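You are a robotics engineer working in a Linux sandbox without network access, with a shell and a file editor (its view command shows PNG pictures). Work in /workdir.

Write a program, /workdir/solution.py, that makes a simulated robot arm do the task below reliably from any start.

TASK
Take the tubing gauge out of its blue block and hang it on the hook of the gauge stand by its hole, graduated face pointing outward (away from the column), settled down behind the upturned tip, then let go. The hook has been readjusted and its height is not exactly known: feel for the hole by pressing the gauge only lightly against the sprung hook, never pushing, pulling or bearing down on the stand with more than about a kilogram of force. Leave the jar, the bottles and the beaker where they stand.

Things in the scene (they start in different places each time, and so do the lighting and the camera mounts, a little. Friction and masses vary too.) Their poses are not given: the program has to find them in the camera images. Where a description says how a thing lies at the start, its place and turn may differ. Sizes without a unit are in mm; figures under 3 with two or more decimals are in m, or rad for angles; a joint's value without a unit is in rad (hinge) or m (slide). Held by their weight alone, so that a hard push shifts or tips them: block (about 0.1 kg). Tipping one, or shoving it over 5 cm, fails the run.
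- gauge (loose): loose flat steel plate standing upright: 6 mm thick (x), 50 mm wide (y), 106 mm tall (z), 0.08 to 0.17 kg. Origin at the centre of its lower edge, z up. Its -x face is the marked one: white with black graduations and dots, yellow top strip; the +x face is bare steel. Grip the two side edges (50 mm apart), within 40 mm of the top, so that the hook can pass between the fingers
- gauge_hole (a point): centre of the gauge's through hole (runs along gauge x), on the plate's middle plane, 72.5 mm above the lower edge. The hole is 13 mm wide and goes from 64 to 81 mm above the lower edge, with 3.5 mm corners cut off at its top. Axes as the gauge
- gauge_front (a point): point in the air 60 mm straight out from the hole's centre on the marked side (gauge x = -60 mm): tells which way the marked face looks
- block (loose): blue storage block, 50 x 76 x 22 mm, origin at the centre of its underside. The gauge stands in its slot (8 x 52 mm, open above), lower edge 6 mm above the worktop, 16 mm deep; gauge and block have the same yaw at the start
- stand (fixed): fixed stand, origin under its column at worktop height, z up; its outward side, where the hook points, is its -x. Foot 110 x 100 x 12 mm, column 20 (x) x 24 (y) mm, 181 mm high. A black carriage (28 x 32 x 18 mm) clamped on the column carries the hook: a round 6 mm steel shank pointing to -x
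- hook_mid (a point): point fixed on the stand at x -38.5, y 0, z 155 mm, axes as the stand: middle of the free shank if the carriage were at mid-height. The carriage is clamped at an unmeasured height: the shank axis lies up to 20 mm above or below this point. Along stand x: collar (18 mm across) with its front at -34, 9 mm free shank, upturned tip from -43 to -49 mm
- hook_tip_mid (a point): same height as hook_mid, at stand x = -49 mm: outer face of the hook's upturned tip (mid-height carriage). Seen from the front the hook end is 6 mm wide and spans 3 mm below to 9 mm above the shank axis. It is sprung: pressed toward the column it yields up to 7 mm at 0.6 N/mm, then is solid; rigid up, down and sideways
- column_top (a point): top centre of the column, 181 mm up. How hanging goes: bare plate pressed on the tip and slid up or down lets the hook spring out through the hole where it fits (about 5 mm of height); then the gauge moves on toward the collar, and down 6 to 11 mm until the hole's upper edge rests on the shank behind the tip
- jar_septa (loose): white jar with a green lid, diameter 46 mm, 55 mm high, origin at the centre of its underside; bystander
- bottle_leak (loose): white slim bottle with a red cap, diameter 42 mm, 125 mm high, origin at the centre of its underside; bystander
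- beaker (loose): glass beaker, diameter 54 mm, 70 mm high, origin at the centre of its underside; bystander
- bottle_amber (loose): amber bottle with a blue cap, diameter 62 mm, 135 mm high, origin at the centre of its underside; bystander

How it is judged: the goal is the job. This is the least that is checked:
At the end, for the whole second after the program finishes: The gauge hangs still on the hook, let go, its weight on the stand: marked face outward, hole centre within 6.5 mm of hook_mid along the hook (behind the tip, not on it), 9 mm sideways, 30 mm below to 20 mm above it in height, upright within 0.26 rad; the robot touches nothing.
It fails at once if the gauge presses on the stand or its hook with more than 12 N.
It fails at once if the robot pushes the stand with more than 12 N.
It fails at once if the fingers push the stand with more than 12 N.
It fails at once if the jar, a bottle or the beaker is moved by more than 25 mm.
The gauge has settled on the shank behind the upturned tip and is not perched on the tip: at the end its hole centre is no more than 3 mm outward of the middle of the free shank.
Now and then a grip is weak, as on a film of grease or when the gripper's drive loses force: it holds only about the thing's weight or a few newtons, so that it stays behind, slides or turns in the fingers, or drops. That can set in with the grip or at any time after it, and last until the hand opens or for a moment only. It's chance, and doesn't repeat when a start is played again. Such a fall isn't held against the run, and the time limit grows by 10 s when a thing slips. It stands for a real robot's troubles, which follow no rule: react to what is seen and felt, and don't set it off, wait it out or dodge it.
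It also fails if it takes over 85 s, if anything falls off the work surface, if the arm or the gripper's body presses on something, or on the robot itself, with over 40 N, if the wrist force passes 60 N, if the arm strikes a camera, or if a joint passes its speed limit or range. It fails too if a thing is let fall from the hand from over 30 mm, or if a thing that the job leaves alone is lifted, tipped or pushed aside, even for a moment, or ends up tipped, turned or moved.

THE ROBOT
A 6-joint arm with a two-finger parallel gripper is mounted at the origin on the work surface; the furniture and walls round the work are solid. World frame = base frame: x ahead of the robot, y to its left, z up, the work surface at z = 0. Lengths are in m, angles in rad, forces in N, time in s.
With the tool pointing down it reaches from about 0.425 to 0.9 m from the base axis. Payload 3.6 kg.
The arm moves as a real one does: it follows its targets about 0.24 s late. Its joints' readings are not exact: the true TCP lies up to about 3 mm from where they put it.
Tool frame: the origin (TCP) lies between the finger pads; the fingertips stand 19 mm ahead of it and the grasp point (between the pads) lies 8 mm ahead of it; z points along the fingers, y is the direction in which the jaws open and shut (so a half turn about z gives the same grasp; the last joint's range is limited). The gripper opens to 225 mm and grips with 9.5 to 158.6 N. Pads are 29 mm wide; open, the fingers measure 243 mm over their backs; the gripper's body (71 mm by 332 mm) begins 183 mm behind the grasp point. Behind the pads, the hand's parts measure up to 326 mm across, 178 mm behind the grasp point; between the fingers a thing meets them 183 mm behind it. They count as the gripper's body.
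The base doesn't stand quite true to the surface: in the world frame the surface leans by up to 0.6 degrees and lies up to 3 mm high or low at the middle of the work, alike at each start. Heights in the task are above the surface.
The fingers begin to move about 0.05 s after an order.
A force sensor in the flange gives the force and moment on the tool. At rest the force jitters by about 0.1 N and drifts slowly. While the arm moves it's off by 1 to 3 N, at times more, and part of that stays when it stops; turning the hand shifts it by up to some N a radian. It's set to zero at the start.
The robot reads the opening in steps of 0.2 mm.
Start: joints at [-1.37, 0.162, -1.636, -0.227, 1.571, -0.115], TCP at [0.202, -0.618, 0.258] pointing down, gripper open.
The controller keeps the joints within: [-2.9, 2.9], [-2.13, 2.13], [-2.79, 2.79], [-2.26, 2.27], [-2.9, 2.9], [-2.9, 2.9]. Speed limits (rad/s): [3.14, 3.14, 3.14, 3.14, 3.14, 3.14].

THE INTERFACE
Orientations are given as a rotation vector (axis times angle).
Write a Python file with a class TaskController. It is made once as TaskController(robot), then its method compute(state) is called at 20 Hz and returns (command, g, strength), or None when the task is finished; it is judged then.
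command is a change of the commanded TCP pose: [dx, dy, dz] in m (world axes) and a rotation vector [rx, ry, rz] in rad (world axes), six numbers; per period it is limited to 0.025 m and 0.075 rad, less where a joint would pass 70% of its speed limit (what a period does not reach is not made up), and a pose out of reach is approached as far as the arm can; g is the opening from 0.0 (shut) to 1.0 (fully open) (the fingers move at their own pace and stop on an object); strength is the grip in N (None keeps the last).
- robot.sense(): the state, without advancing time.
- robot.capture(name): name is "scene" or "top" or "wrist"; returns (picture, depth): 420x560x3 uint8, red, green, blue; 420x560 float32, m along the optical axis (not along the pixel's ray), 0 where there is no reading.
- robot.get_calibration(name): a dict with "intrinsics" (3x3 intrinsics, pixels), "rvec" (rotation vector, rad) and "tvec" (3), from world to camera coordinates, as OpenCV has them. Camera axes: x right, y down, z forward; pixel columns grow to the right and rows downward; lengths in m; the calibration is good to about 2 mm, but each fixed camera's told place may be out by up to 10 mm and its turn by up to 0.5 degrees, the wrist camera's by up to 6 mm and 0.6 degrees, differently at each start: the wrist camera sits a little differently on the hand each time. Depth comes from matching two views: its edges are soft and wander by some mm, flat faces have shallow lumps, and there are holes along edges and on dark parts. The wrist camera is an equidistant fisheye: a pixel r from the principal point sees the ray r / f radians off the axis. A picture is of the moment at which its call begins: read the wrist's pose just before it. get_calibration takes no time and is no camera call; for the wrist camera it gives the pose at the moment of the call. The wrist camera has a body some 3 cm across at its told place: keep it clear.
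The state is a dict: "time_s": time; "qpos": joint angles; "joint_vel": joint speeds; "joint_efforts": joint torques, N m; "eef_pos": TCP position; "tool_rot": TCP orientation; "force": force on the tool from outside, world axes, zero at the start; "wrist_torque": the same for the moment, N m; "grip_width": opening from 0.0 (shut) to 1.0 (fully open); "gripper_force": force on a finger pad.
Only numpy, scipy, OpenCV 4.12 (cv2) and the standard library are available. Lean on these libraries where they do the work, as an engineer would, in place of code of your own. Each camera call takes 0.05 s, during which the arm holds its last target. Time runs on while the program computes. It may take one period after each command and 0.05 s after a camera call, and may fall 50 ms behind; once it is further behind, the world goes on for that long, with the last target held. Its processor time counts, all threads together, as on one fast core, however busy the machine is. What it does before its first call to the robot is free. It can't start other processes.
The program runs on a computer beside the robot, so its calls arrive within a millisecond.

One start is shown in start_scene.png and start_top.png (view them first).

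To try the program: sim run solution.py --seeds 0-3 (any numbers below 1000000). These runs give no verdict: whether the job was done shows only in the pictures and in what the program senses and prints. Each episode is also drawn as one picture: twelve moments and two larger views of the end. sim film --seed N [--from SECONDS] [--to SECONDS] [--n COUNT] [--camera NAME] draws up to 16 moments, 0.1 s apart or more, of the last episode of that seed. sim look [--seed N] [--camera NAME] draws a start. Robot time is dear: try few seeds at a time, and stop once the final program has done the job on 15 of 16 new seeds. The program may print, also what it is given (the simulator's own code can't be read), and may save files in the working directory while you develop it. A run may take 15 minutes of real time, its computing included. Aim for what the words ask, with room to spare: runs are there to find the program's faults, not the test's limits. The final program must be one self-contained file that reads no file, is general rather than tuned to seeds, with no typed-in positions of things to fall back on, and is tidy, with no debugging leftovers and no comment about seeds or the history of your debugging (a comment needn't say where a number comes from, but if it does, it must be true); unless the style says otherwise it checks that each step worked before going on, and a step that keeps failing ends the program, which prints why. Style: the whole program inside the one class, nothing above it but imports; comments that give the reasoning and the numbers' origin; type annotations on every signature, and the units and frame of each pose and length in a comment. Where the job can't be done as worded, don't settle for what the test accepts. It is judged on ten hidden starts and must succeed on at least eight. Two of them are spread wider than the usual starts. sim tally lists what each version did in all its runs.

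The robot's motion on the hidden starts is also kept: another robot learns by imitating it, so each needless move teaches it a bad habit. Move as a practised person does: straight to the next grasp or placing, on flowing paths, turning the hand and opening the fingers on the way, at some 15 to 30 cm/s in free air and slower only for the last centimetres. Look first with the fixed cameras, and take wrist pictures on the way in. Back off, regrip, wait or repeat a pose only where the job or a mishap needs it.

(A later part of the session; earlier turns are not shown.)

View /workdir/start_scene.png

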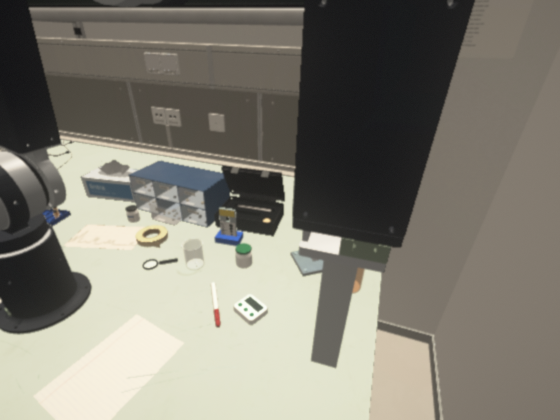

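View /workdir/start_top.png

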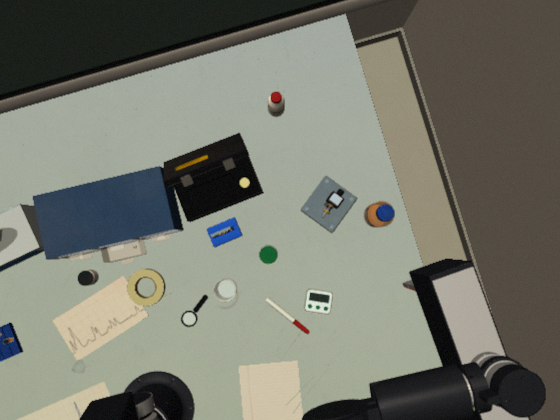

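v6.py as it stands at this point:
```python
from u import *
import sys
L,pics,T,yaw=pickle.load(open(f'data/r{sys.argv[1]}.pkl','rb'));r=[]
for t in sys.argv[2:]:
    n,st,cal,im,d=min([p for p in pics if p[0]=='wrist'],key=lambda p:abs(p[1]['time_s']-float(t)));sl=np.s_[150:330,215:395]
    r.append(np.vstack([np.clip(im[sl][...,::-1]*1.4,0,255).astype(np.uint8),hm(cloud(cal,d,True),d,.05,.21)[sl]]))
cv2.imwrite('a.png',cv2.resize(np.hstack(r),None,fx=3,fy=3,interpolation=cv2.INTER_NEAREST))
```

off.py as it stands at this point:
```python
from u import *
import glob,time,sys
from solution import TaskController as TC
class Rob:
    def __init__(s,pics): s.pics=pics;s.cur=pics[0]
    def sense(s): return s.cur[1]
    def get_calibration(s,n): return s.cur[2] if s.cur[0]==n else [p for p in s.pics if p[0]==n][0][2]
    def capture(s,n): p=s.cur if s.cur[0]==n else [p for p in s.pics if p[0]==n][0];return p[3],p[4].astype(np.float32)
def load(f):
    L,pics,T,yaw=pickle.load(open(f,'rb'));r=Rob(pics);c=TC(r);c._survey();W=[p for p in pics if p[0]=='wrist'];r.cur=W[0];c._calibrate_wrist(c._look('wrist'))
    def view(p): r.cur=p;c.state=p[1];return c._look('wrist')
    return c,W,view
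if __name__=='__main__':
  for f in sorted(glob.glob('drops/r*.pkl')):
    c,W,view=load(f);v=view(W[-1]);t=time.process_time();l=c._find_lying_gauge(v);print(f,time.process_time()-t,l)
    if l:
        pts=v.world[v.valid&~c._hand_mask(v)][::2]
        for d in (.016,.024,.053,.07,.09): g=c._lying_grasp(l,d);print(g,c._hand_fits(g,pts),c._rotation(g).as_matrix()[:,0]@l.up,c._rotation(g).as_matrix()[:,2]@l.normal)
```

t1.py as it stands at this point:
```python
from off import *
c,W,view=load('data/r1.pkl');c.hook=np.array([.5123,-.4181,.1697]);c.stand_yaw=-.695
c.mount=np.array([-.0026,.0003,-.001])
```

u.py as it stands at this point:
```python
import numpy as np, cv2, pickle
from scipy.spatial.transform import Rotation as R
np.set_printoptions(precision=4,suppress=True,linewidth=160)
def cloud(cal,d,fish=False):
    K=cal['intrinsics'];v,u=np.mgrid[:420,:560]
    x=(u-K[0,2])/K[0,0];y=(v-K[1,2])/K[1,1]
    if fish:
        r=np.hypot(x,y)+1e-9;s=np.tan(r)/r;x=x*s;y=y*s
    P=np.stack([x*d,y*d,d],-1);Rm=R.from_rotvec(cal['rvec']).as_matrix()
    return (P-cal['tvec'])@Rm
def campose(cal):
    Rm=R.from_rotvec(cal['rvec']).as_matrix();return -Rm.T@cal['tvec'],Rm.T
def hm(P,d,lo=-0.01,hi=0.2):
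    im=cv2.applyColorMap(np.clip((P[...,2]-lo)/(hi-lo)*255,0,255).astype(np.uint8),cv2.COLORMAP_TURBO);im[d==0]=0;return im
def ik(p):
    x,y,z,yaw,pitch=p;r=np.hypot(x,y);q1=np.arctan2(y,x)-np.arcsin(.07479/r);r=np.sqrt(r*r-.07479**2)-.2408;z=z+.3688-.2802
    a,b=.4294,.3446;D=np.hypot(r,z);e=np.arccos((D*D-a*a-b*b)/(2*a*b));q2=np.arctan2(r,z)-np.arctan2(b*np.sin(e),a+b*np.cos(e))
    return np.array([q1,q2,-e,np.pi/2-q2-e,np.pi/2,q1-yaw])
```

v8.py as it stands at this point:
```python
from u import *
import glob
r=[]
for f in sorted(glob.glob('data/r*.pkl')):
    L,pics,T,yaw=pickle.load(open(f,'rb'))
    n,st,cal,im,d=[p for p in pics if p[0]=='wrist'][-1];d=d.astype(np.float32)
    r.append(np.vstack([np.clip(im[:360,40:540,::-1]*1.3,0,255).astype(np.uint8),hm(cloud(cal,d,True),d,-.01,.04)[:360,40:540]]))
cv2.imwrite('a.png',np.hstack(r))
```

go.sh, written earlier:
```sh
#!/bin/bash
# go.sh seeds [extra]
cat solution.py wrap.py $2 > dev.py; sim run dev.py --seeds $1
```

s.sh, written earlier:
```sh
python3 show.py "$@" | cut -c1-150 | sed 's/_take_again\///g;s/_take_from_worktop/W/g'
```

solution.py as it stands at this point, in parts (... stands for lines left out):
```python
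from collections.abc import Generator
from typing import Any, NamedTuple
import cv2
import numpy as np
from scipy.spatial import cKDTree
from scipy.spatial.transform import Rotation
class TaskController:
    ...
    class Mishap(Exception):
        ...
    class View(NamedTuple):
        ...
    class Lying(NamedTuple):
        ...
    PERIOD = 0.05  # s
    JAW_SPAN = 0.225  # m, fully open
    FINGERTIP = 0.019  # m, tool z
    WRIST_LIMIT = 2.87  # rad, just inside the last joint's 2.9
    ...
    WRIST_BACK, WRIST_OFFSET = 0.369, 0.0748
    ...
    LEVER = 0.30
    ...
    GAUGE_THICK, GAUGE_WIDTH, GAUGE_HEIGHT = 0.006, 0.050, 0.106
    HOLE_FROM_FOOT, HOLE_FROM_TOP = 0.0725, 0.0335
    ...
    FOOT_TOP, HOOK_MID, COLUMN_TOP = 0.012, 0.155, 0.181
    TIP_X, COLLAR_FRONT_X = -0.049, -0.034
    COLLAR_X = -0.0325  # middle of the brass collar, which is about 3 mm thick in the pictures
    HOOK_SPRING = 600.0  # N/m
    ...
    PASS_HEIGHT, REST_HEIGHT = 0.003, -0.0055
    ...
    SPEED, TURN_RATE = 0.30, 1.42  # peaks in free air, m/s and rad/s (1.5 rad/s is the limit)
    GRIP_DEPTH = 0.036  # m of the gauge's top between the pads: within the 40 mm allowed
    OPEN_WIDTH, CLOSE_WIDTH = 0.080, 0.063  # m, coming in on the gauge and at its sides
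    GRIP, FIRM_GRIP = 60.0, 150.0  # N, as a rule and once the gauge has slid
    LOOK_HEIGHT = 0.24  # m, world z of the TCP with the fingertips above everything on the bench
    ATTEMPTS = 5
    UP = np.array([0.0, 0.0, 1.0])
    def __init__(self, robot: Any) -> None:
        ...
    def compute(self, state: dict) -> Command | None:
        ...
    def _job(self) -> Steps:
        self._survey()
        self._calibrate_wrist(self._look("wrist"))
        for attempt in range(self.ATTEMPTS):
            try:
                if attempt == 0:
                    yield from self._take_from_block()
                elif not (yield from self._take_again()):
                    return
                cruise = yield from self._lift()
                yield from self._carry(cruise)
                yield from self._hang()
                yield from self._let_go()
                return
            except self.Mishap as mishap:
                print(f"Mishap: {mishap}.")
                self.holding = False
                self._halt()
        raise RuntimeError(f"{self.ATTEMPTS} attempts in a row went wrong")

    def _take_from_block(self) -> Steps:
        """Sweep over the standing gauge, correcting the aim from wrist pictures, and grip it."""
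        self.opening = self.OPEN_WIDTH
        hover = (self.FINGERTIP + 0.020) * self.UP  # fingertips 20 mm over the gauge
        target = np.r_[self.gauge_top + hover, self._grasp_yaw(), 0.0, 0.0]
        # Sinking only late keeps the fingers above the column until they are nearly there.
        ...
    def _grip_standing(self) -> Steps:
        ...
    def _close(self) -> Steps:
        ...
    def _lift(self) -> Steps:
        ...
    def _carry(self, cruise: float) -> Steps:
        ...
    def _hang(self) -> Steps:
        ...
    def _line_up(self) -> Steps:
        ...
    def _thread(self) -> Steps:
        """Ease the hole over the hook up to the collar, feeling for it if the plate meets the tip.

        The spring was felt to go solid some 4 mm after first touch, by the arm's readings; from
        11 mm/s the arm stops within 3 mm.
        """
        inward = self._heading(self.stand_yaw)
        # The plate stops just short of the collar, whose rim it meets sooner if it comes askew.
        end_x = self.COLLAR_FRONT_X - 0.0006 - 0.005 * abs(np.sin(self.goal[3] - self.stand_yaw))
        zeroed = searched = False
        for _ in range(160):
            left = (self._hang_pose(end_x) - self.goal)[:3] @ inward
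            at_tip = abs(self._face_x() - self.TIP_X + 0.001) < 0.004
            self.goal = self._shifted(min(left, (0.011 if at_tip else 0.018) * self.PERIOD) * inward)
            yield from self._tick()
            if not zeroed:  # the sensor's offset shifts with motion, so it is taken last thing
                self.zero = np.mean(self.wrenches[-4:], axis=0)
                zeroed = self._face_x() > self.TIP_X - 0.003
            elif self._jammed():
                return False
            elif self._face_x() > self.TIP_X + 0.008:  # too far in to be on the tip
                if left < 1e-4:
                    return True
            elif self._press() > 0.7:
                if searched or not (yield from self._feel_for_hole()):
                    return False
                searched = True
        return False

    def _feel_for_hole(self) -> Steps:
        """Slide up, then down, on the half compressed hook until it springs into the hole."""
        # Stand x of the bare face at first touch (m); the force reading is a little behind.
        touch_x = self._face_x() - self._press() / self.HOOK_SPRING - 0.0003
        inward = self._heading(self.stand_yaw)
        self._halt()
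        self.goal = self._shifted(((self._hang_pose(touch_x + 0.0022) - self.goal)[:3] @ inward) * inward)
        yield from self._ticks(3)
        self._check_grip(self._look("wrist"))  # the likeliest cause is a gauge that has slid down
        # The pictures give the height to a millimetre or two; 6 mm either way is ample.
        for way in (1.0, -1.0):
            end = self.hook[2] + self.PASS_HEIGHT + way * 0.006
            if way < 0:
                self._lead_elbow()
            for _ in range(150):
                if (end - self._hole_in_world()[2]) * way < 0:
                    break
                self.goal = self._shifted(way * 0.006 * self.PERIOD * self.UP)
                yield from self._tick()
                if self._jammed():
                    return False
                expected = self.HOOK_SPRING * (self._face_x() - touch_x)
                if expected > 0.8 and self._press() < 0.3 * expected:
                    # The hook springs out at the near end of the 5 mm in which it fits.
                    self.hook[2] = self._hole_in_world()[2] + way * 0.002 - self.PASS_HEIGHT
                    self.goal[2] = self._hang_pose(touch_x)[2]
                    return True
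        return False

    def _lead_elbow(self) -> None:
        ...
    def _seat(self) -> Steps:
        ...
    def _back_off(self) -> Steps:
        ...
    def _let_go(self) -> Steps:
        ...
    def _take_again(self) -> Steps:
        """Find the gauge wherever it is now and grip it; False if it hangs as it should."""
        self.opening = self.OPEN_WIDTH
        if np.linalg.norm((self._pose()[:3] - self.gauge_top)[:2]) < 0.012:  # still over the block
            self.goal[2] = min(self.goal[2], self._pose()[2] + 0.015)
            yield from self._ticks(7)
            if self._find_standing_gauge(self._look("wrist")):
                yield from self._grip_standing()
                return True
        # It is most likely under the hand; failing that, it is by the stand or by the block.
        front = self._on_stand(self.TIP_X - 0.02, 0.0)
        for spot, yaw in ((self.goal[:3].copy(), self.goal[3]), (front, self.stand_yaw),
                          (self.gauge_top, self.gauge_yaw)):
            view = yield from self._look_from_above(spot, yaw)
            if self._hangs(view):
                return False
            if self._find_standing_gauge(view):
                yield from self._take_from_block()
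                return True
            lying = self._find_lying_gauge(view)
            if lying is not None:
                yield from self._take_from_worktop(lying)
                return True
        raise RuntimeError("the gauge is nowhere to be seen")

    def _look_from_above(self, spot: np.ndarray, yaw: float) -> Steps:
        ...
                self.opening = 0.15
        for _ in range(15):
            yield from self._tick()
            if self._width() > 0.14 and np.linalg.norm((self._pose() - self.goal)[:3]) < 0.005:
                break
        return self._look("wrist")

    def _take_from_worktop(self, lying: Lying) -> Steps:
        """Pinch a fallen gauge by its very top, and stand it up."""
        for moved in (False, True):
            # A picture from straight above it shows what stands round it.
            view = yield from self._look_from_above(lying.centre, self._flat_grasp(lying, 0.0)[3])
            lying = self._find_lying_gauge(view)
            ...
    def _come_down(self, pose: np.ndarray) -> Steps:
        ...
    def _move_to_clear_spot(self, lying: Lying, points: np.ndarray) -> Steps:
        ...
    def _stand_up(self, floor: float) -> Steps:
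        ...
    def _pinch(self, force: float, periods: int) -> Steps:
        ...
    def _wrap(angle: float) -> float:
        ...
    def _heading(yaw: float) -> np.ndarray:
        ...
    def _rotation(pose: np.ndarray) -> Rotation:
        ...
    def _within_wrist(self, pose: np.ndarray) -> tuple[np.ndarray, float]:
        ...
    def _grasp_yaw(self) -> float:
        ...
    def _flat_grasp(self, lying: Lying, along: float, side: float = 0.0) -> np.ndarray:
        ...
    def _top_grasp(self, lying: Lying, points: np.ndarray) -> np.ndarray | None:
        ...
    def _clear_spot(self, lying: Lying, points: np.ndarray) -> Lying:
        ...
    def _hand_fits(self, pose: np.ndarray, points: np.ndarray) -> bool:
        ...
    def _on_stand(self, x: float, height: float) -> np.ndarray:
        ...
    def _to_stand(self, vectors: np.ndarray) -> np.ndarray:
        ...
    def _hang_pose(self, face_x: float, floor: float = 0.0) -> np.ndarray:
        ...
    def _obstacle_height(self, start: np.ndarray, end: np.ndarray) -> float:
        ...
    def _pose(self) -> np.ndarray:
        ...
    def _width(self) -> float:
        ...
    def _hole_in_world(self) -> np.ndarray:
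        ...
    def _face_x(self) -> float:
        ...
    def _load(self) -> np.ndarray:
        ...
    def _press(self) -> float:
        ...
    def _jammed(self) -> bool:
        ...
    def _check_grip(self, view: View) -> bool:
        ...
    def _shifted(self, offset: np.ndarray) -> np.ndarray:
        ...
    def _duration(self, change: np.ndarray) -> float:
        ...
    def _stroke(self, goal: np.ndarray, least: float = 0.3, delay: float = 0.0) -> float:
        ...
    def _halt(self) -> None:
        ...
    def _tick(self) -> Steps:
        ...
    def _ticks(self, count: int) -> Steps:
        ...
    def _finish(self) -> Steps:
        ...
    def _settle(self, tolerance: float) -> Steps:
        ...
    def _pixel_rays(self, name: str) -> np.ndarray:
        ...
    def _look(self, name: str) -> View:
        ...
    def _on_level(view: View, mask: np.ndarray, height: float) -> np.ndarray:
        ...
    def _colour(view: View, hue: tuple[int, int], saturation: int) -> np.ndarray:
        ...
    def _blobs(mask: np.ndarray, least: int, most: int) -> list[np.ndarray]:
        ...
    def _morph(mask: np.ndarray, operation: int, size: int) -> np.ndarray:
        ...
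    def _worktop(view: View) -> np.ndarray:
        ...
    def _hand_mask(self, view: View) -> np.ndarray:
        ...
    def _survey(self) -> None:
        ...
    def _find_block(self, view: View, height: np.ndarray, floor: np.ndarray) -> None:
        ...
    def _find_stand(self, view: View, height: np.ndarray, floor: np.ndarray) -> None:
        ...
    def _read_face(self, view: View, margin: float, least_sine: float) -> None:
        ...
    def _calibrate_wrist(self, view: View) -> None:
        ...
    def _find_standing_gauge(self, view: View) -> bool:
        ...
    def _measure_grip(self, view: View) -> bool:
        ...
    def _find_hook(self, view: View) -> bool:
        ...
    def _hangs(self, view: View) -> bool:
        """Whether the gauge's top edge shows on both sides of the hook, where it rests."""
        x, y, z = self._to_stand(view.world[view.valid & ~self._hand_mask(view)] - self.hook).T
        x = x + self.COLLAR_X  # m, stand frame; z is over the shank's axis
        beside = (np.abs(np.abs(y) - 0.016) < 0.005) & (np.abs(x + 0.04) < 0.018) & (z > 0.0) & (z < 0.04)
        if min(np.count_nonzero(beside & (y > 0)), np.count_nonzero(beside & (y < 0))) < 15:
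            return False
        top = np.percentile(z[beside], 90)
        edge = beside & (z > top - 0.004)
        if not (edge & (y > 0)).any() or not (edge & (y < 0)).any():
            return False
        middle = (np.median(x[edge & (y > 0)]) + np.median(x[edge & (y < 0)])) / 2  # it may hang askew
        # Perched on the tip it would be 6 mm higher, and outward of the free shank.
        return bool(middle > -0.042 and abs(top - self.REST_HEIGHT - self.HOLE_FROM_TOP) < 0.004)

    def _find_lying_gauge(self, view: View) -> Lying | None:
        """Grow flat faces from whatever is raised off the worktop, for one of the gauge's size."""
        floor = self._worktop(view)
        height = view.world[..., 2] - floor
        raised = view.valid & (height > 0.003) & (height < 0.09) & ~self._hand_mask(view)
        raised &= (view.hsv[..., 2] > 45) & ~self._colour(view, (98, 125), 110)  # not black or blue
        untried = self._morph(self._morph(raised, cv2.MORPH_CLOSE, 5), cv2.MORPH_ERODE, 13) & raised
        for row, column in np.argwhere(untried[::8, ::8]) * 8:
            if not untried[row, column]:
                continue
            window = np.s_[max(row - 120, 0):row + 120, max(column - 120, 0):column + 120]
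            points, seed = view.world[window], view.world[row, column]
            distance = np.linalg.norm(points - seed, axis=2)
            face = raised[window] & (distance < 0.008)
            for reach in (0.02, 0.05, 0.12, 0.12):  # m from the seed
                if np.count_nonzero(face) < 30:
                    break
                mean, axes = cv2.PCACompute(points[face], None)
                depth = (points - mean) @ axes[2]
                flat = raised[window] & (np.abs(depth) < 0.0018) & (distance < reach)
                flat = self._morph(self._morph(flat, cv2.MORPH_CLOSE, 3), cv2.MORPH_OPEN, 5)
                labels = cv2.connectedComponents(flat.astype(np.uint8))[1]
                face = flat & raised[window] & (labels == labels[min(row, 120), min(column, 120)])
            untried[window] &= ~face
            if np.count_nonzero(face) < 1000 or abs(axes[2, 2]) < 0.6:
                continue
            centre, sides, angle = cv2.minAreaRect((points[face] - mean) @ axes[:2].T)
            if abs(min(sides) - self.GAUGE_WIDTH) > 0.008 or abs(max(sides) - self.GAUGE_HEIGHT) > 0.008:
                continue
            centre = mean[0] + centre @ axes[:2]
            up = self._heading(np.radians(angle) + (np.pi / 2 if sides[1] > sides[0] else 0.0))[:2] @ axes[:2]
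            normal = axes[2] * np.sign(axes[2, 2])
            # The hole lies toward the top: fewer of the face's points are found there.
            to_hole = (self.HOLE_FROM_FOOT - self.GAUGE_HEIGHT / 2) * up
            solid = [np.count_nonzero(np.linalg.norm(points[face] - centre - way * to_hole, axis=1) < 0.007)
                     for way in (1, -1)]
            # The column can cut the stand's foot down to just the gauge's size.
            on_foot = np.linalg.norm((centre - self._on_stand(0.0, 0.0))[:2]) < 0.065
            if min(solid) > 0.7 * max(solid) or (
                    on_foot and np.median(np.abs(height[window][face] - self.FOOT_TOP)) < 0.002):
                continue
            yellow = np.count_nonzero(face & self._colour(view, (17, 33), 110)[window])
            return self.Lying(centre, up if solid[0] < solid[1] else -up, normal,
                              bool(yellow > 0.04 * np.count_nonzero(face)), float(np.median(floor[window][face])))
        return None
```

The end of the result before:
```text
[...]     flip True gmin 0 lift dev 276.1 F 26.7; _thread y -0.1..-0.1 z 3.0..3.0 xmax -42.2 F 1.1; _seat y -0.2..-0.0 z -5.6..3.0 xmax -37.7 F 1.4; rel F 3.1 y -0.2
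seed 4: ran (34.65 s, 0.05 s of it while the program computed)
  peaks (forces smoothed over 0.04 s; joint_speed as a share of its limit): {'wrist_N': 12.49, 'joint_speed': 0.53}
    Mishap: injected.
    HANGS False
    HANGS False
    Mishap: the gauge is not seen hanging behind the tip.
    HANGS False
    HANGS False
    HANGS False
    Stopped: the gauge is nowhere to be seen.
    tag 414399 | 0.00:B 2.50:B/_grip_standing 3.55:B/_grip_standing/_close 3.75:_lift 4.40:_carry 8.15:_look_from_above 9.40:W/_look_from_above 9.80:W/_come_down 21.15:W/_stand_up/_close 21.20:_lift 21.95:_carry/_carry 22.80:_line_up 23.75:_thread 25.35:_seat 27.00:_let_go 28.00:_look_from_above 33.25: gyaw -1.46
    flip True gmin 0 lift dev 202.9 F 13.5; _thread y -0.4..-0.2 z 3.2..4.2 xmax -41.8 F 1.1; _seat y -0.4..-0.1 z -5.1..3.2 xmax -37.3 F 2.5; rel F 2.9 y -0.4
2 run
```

```bash
cd /workdir; cp keep/r439459.pkl data/; ./s.sh 439459 7.9 9.2 | awk '$1>7.2 && $1<9.3 && NF>12' | cut -c1-6,20-150; ./s.sh 414399 26.3 27.5| tail -24; python3 v6.py 414399 23.75 28 29; cat > t1.py <<'E'
from off import *
c,W,view=load('data/r414399.pkl');L=pickle.load(open('data/r414399.pkl','rb'))[0];c.hook=L[-1]['hook']
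for w in W[-4:]:
    v=view(w);x,y,z=c._to_stand(v.world[v.valid&~c._hand_mask(v)]-c.hook).T;x=x-.0325
    b=(np.abs(np.abs(y)-.016)<.005)&(np.abs(x+.04)<.018)&(z>0)&(z<.04);top=np.percentile(z[b],90);e=b&(z>top-.004);print(w[1]['time_s'],b.sum(),top,np.median(x[e&(y>0)]),np.median(x[e&(y<0)]))
E
python3 t1.py
```

View /workdir/a.png

```text
8.25 g9  0.  17.1] 0.0 60.0 49.3 cmd 0.00 z 176.5
7.90 _ err [-3.3 -0.7  0.4] hole [-52.1  -0.7   2.9] F [0. 0. 0.] M [0. 0. 0.] 49.3 60.0
7.95 _ err [-3.2 -0.6  0.4] hole [-51.4  -0.6   2.9] F [0.1 0.2 0.6] M [-0.02  0.06  0.01] 49.3 60.0
8.00 _ err [-3.2 -0.5  0.4] hole [-50.8  -0.5   2.9] F [0.4 0.6 0.5] M [-0.02  0.17  0.02] 49.3 60.0
8.05 _ err [-3.2 -0.5  0.4] hole [-50.3  -0.5   2.9] F [-0.3  1.2  0.3] M [-0.04  0.25 -0.  ] 49.3 60.0
8.10 _ err [-0.4 -0.4  0.3] hole [-49.8  -0.4   2.8] F [-0.3  0.8  0.7] M [-0.03  0.32 -0.  ] 49.3 60.0
8.15 _ err [ 0.1 -0.4  0.2] hole [-49.3  -0.4   2.7] F [-0.4  0.7 -0.2] M [-0.03  0.36  0.01] 49.3 60.0
8.20 _ err [ 0.5 -0.4  0.2] hole [-48.9  -0.4   2.7] F [-0.5  0.9 -0.9] M [-0.01  0.37  0.  ] 49.3 60.0
8.25 _ err [ 0.5 -0.4 -0.1] hole [-48.8  -0.4   2.9] F [-1.5  0.8 -1.4] M [-0.02  0.44 -0.  ] 49.3 60.0
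8.35 _ err [ 0.5 -0.4 -0.4] hole [-48.8  -0.4   2.9] F [-1.   0.8 -1.5] M [-0.01  0.39  0.  ] 49.3 60.0
8.40 _ err [ 0.5 -0.4 -0.7] hole [-48.8  -0.4   2.9] F [-1.1  0.9 -1.7] M [-0.01  0.39 -0.  ] 49.3 60.0
8.45 _ err [ 0.5 -0.4 -1. ] hole [-48.8  -0.4   2.9] F [-0.8  0.8 -1.7] M [-0.02  0.4  -0.  ] 49.3 60.0
8.50 _ err [ 0.5 -0.4 -1.3] hole [-48.8  -0.4   2.9] F [-0.8  0.9 -1.8] M [-0.02  0.4   0.  ] 49.3 60.0
8.55 _ err [ 0.5 -0.4 -1.6] hole [-48.8  -0.4   2.9] F [-0.6  0.7 -1.6] M [-0.01  0.37  0.01] 49.3 60.0
8.60 _ err [ 0.2 -0.3 -2.1] hole [-49.1  -0.3   2.7] F [-0.4  0.7 -1.3] M [0.   0.34 0.  ] 49.3 60.0
8.65 _ err [-0.1 -0.2 -2.6] hole [-49.4  -0.2   2.5] F [ 0.2  0.5 -0.4] M [-0.05  0.19  0.  ] 49.3 60.0
8.70 _ err [-0.3 -0.2 -3.1] hole [-49.7  -0.2   2.3] F [ 0.3  0.5 -0.1] M [-0.03  0.1   0.01] 49.3 60.0
8.75 _ err [-0.9 -0.2 -1.5] hole [-49.7  -0.2   1. ] F [ 0.5  0.6 -1. ] M [0.02 0.07 0.02] 49.3 60.0
8.80 _ err [-1.4 -0.2 -1.3] hole [-49.7  -0.2   1.2] F [ 0.9  0.5 -1.8] M [0.03 0.06 0.02] 49.3 60.0
8.85 _ err [-1.9 -0.1 -1.2] hole [-49.7  -0.1   1.3] F [ 0.4  0.3 -2.1] M [-0.13  0.13  0.02] 49.3 60.0
8.90 _ err [-2.4  0.  -1.1] hole [-49.5   0.    1.4] F [ 0.6  1.  -3.1] M [-0.05  0.17  0.02] 49.3 60.0
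8.95 _[ 1.5 -0.   0. ] hole [-49.3   0.    1.6] F [-0.4  1.  -3.4] M [0.   0.37 0.02] 49.3 60.0
9.00 _[ 2.1 -0.1  0.5] hole [-48.9  -0.1   2.1] F [-0.9  0.8 -0.7] M [-0.02  0.56  0.01] 49.3 60.0
9.05 _[ 2.5 -0.2  0.7] hole [-48.7  -0.1   2.3] F [-1.2  0.4 -0.1] M [-0.04  0.67  0.01] 49.3 60.0
9.10 _[ 2.8 -0.2  0.7] hole [-48.7  -0.2   2.3] F [-1.1  0.7 -0.7] M [-0.05  0.6   0.01] 49.3 60.0
9.15 _[ 3.2 -0.1  0.7] hole [-48.7  -0.1   2.3] F [-0.9  0.2 -2.9] M [-0.07  0.62 -0.  ] 49.3 60.0
9.20 _[ 3.8 -0.2  1.3] hole [-48.6  -0.2   2.9] F [-1.8  0.5 -1.7] M [-0.01  0.75  0.02] 49.3 60.0
26.35 _seat err [-0.4 -0.1  2.3] hole [-39.3  -0.1  -2.5] F [-0.6 -0.4 -0.3] M [ 0.    0.01 -0.01] 49.3 60.0
26.40 _seat err [-0.6 -0.1  2.1] hole [-39.2  -0.1  -2.9] F [-0.6 -1.1 -0.2] M [-0.    0.03 -0.01] 49.3 60.0
26.45 _seat err [-0.7 -0.2  1.9] hole [-39.1  -0.2  -3.2] F [-0.7 -0.7  0.1] M [ 0.01  0.03 -0.  ] 49.3 60.0
26.50 _seat err [-0.7 -0.2  1.8] hole [-39.   -0.2  -3.5] F [-1.1 -1.   0.1] M [-0.01  0.06 -0.02] 49.3 60.0
26.55 _seat err [-0.6 -0.2  1.6] hole [-38.9  -0.2  -3.8] F [-0.7 -0.9  0.7] M [-0.01  0.07  0.01] 49.3 60.0
26.60 _seat err [-0.5 -0.2  1.5] hole [-38.8  -0.2  -4.2] F [-0.6 -0.7  0.6] M [-0.    0.08 -0.01] 49.3 60.0
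26.65 _seat err [-0.4 -0.2  1.4] hole [-38.7  -0.2  -4.4] F [-0.7 -0.7  0.6] M [-0.02  0.09 -0.01] 49.3 60.0
26.70 _seat err [-0.3 -0.2  1.3] hole [-38.7  -0.2  -4.7] F [-1.1 -0.8  0.5] M [-0.01  0.13 -0.  ] 49.3 60.0
26.75 _seat err [-0.2 -0.2  1.3] hole [-38.5  -0.2  -4.9] F [-1.4 -0.8  0.8] M [-0.01  0.14 -0.01] 49.3 60.0
26.80 _seat err [-0.1 -0.3  1.4] hole [-38.4  -0.3  -5. ] F [-1.3 -0.5  1. ] M [ 0.01  0.16 -0.  ] 49.3 60.0
26.85 _seat err [ 0.1 -0.3  1.5] hole [-38.3  -0.3  -5.1] F [-1.6 -0.2  1.3] M [0.05 0.15 0.01] 49.3 60.0
26.90 _seat err [ 0.2 -0.3  1.6] hole [-38.1  -0.3  -5.1] F [-1.9 -0.2  1.8] M [0.11 0.17 0.03] 49.3 60.0
26.95 _seat err [ 0.4 -0.3  1.8] hole [-38.   -0.3  -5.1] F [-1.9 -0.2  2. ] M [0.13 0.18 0.02] 49.3 60.0
27.00 _let_go err [ 0.5 -0.3  0.7] hole [-37.8  -0.3  -5.1] F [-1.6  0.1  2.1] M [0.15 0.19 0.03] 49.3 60.0
27.05 _let_go err [ 0.6 -0.4  0.7] hole [-37.7  -0.4  -5.2] F [-2.1 -0.1  2.7] M [0.19 0.21 0.03] 49.3 60.0
27.10 _let_go err [ 0.7 -0.4 -0.2] hole [-37.6  -0.4  -5.2] F [-0.5  0.   1.8] M [ 0.06 -0.18  0.  ] 52.3 0.0
27.15 _let_go err [ 0.7 -0.4 -2.9] hole [-37.6  -0.4  -5.2] F [-0.4  0.1  2.1] M [ 0.07 -0.21  0.01] 57.6 0.0
27.20 _let_go err [ 0.7 -0.4 -7. ] hole [-37.6  -0.4  -5.2] F [-0.2 -0.1  1.9] M [ 0.08 -0.19  0.01] 63.9 0.0
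27.25 _let_go err [  0.7  -0.4 -12.2] hole [-37.6  -0.4  -5.2] F [-0.3  0.3  2.2] M [ 0.07 -0.2  -0.  ] 70.6 0.0
27.30 _let_go err [  0.7  -0.4 -18.3] hole [-37.6  -0.4  -5.2] F [-0.5 -0.2  2.6] M [ 0.05 -0.21  0.  ] 76.4 0.0
27.35 _let_go err [ -0.5  -0.2 -25.9] hole [-38.9  -0.2  -6.2] F [1.3 0.2 1.7] M [ 0.01 -0.29 -0.01] 78.7 0.0
27.40 _let_go err [ -2.8   0.1 -33.4] hole [-41.3   0.2  -6.8] F [-1.  -0.2 -3. ] M [ 0.03  0.02 -0.  ] 79.6 0.0
27.45 _let_go err [ -3.5   0.2 -37.6] hole [-42.1   0.3  -4.1] F [ 0.1 -0.9 -2. ] M [ 0.03 -0.07 -0.01] 79.9 0.0
27.50 _let_go err [ -2.9   0.2 -39. ] hole [-41.4   0.2   1.1] F [ 0.9 -0.2  0.1] M [ 0.02 -0.19 -0.01] 79.9 0.0
28.0 366 0.02807299792766571 -0.04190339253580458 -0.04350586337331775
28.65 265 0.028324291110038757 -0.04149340825498756 -0.04269281337840598
31.95 235 0.028368714451789855 -0.04157094159180846 -0.04409221621443002
33.25 283 0.027626088261604308 -0.0423555859880048 -0.045599039468261035
```

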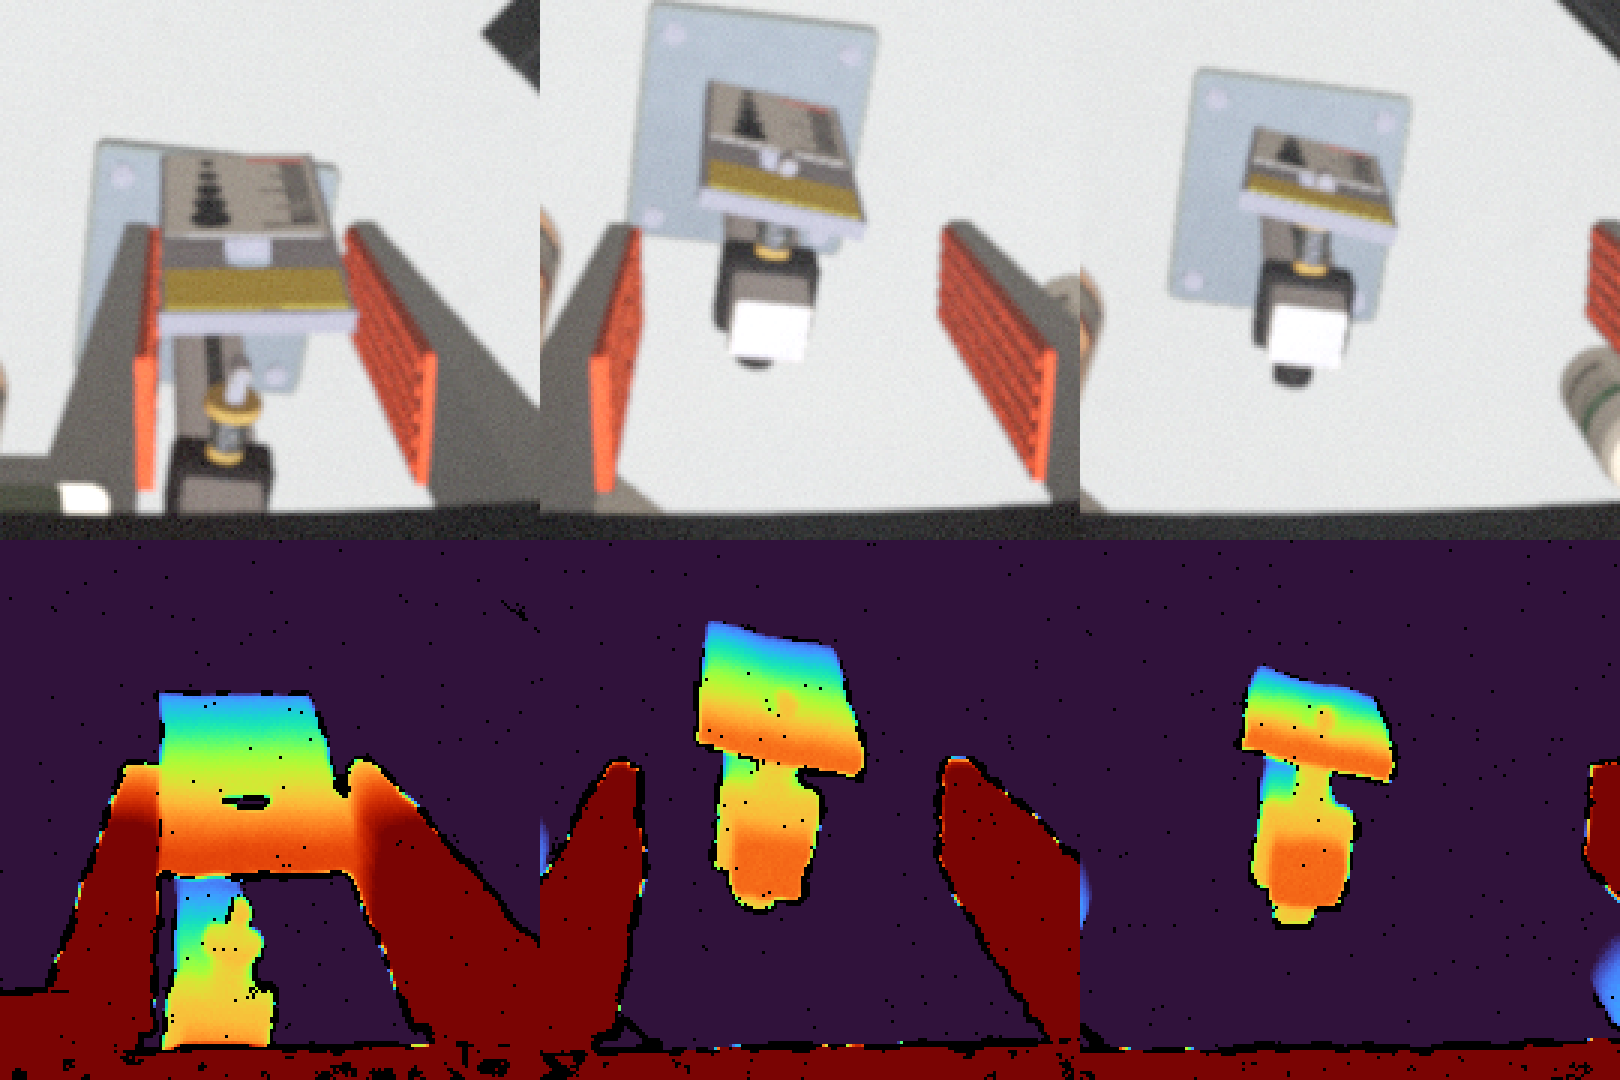

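```bash
cd /workdir; python3 - <<'E'
s=open('solution.py').read()
a=s.index("        edge = beside & (z > top - 0.004)");b=s.index("    def _find_lying_gauge")
s=s[:a]+'''        middle = np.median(x[beside & (z > top - 0.004)])
        # The height is what tells: perched on the tip, the gauge would be 6 mm higher.
        return bool(middle > self.TIP_X and abs(top - self.REST_HEIGHT - self.HOLE_FROM_TOP) < 0.0035)

'''+s[b:]
s=s.replace('''        for way in (1.0, -1.0):
            end = self.hook[2]''','''        # A tip that is half in the hole pulls the gauge the right way.
        heights = [self._hole_in_world()[2]]
        for way in (-1.0, 1.0) if self._load()[2] < -0.8 else (1.0, -1.0):
            end = self.hook[2]''')
s=s.replace('''                if (end - self._hole_in_world()[2]) * way < 0:
''','''                if (end - heights[-1]) * way < 0:
''')
s=s.replace('''                    return False
                expected =''','''                    return False
                heights.append(self._hole_in_world()[2])
                expected =''')
s=s.replace('''                    self.hook[2] = self._hole_in_world()[2] + way * 0.002 - self.PASS_HEIGHT
''','''                    onward = 0.002 * np.sign(heights[-1] - heights[-5:][0])
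                    self.hook[2] = heights[-1] + onward - self.PASS_HEIGHT
''')
s=s.replace('"""Slide up, then down, on the half','"""Slide up and down on the half')
open('solution.py','w').write(s)
E
cat > x7.py <<'E'

class _X(TaskController):
    n=0
    def compute(s,st):
        o=super().compute(st)
        if o is not None and s.ph.startswith('_line_up' if s.tag%2 else '_thread'):
            s.n+=1
            if 2<=s.n<=7: o=(o[0],(0.04995 if s.n<7 else .05012)/.225 if s.n<6 else .05025/.225,o[2])
            if s.n==12: print('after slide',s.T[-3:])
        return o
TaskController=_X
E
F='s/_take_again\///g;s/_take_from_worktop/W/g;s/_take_from_block/B/g;s/[0-9.]*:W.\(_stand_up\)[/_pinch]* //g'
rm -f data/r*;./go.sh 8,11,13,14 x2.py | grep -v -e printed | sed "$F"; ./go.sh 0,2 x7.py | grep -v -e printed | sed "$F"
```

```text
seed 8: ran (37.0 s)
  peaks (forces smoothed over 0.04 s; joint_speed as a share of its limit): {'wrist_N': 12.81, 'joint_speed': 0.46}
    Mishap: the gauge has left the fingers.
    HANGS False
    HANGS True
    tag 423355 | 0.00:B 2.65:B/_grip_standing 3.65:B/_grip_standing/_close 3.85:_lift 4.50:_carry 5.35:_line_up 5.45:_look_from_above 6.35:W/_look_from_above 7.25:W/_move_to_clear_spot/_come_down 10.60:W/_move_to_clear_spot/_close 10.80:W/_move_to_clear_spot 11.95:W/_move_to_clear_spot/_come_down 15.55:W/_move_to_clear_spot 15.75:W/_look_from_above 17.45:W/_come_down 28.85:W/_stand_up/_close 28.90:_lift 29.65:_carry 30.30:_line_up 31.25:_thread 32.90:_seat 34.65:_let_go 35.65: gyaw -0.91
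    flip True gmin 0 lift dev 234.3 F 18.4; _thread y -0.7..-0.2 z 3.0..3.5 xmax -41.1 F 1.4; _seat y -1.3..0.2 z -5.4..3.7 xmax -36.7 F 1.7; rel F 3.1 y -0.6
seed 11: ran (36.5 s)
  peaks (forces smoothed over 0.04 s; joint_speed as a share of its limit): {'wrist_N': 11.56, 'joint_speed': 0.46}
    Mishap: the gauge has left the fingers.
    HANGS False
    Stopped: the wrist camera does not find the hook.
    tag 380442 | 0.00:B 2.50:B/_grip_standing 3.60:B/_grip_standing/_close 3.80:_lift 4.45:_carry 5.40:_look_from_above 6.30:W/_look_from_above 7.30:W/_move_to_clear_spot/_come_down 10.65:W/_move_to_clear_spot/_close 10.85:W/_move_to_clear_spot 12.05:W/_move_to_clear_spot/_come_down 15.65:W/_move_to_clear_spot 15.85:W/_look_from_above 17.55:W/_come_down 28.95:W/_stand_up/_close 29.00:_lift 29.75:_carry 30.45:_line_up 35.15: gyaw -1.68
    flip True gmin 0 lift dev 200.0 F 13.5; 
seed 13: ran (9.2 s)
  peaks (forces smoothed over 0.04 s; joint_speed as a share of its limit): {'wrist_N': 7.23, 'joint_speed': 0.4}
    Mishap: the gauge has left the fingers.
    HANGS False
    Stopped: there is no room for the fingers beside the fallen gauge.
    tag 432387 | 0.00:B 2.50:B/_grip_standing 3.60:B/_grip_standing/_close 3.80:_lift 4.45:_carry 5.40:_look_from_above 6.30:W/_look_from_above 7.85: gyaw -2.11
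    flip False gmin 0 lift dev 1.7 F 8.0; 
seed 14: ran (9.5 s, 0.05 s of it while the program computed)
  peaks (forces smoothed over 0.04 s; joint_speed as a share of its limit): {'wrist_N': 6.39, 'joint_speed': 0.27}
    Mishap: the gauge has left the fingers.
    HANGS False
    HANGS False
    HANGS False
    Stopped: the gauge is nowhere to be seen.
    tag 359401 | 0.00:B 2.25:B/_grip_standing 3.35:B/_grip_standing/_close 3.55:_lift 4.20:_carry 5.05:_line_up 5.15:_look_from_above 8.10: gyaw 0.44
    flip False gmin 0 lift dev 1.7 F 7.0; 
seed 8 drawn, picture: /workdir/pics/film_51_8.png
seed 11 drawn, picture: /workdir/pics/film_51_11.png
seed 13 drawn, picture: /workdir/pics/film_51_13.png
seed 14 drawn, picture: /workdir/pics/film_51_14.png
4 run
seed 0: ran (37.61 s, 0.06 s of it while the program computed)
  peaks (forces smoothed over 0.04 s; joint_speed as a share of its limit): {'wrist_N': 15.58, 'joint_speed': 0.42}
    Mishap: the gauge has left the fingers.
    HANGS False
    after slide ['31.75 grip True [ 2.4  0.  24.4] 0.06 60.0 49.3 cmd 0.00 z 197.0', '31.75 hook True [ 510.7 -414.7  169.6]', '31.75 PHASE _thread']
    HANGS True
    tag 445416 | 0.00:B 2.75:B/_grip_standing 3.80:B/_grip_standing/_close 4.00:_lift 4.65:_carry 5.55:_line_up 6.50:_thread 7.05:_look_from_above 7.95:W/_look_from_above 9.05:W/_move_to_clear_spot/_come_down 12.40:W/_move_to_clear_spot/_close 12.60:W/_move_to_clear_spot 13.80:W/_move_to_clear_spot/_come_down 17.55:W/_move_to_clear_spot 17.75:W/_look_from_above 19.45:W/_come_down 28.45:W/_stand_up/_close 28.50:_lift 29.25:_carry 30.80:_line_up 31.75:_thread 33.45:_seat 35.20:_let_go 36.20: gyaw 0.42
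    flip False gmin 0 lift dev 153.9 F 26.9; _thread y -0.2..-0.1 z 3.0..3.0 xmax -41.3 F 1.6; _seat y -0.3..-0.1 z -5.5..3.0 xmax -36.8 F 1.7; rel F 3.9 y -0.3
seed 2: ran (13.15 s)
  peaks (forces smoothed over 0.04 s; joint_speed as a share of its limit): {'wrist_N': 3.07, 'joint_speed': 0.47}
    after slide ['6.30 hook True [ 500.7 -461.4  152.2]', '6.55 grip True [-1.4  0.  35.9] -0.003 0.0 50.2 cmd 0.00 z 178.1', '6.55 hook True [ 500.2 -461.6  152.3]']
    HANGS True
    tag 439459 | 0.00:B 2.45:B/_grip_standing 3.55:B/_grip_standing/_close 3.75:_lift 4.40:_carry 6.10:_line_up 7.30:_thread 9.00:_seat 10.80:_let_go 11.80: gyaw -2.38
    flip False gmin 0 lift dev 1.8 F 3.7; _thread y -0.7..-0.2 z 3.0..3.0 xmax -41.2 F 1.2; _seat y -0.5..-0.0 z -5.7..3.0 xmax -36.8 F 1.7; rel F 3.5 y -0.3
seed 0 drawn, picture: /workdir/pics/film_53_0.png
seed 2 drawn, picture: /workdir/pics/film_53_2.png
2 run
```

```bash
cd /workdir; ./s.sh 380442 | awk '$1>28.5 && $1<32'; ./s.sh 432387 | grep lying; cat > v8.py <<'E'
from u import *
import sys
r=[]
for f in sys.argv[1:]:
    f,k=f.split(':');L,pics,T,yaw=pickle.load(open(f'data/r{f}.pkl','rb'))
    n,st,cal,im,d=[p for p in pics if p[0]=='wrist'][int(k)];d=d.astype(np.float32)
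    r.append(np.vstack([np.clip(im[60:360,110:470,::-1]*1.3,0,255).astype(np.uint8),hm(cloud(cal,d,True),d,-.01,.07)[60:360,110:470]]))
cv2.imwrite('a.png',cv2.resize(np.hstack(r),None,fx=1.4,fy=1.4))
E
python3 v8.py 380442:-1 432387:-1 359401:-3 359401:-2
```

View /workdir/a.png

```text
28.95 PHASE W/_stand_up/_close
29.00 grip True [ 1.3  0.  24. ] 0.224 3.0 50.0 cmd 0.00 z 95.1
29.00 PHASE _lift
29.65 grip True [ 1.2  0.  24.2] 0.228 60.0 49.3 cmd 0.00 z 106.1
29.75 grip True [ 1.4  0.  24. ] 0.228 60.0 49.3 cmd 0.00 z 119.8
29.75 PHASE _carry
30.10 grip True [ 1.2  0.  23.9] 0.232 60.0 49.3 cmd 0.00 z 164.7
30.10 hook True [ 402.7 -439.6  161.2]
30.45 PHASE _line_up
30.65 grip True [ 1.4  0.  24.2] 0.224 60.0 49.3 cmd 0.00 z 187.9
30.65 hook True [ 415.6 -452.2  161.9]
30.90 grip True [ 1.4  0.  24.1] 0.231 60.0 49.3 cmd 0.00 z 189.4
30.90 hook False [ 415.6 -452.2  161.9]
31.15 grip True [ 1.3  0.  23.8] 0.224 60.0 49.3 cmd 0.00 z 188.5
31.15 hook False [ 415.6 -452.2  161.9]
31.40 grip True [ 1.2  0.  23.9] 0.232 60.0 49.3 cmd 0.00 z 188.8
31.40 hook False [ 415.6 -452.2  161.9]
31.65 grip True [ 1.3  0.  24. ] 0.224 60.0 49.3 cmd 0.00 z 188.4
31.65 hook False [ 415.6 -452.2  161.9]
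31.90 grip True [ 1.4  0.  24. ] 0.227 60.0 49.3 cmd 0.00 z 189.1
31.90 hook False [ 415.6 -452.2  161.9]
6.30 lying [ 554.5 -323.     5.1] [ 0.9 -0.5 -0. ] [0. 0. 1.] True -1.1
7.85 lying [ 555.2 -323.1    5.8] [ 0.9 -0.5  0. ] [0. 0. 1.] True -0.4
```

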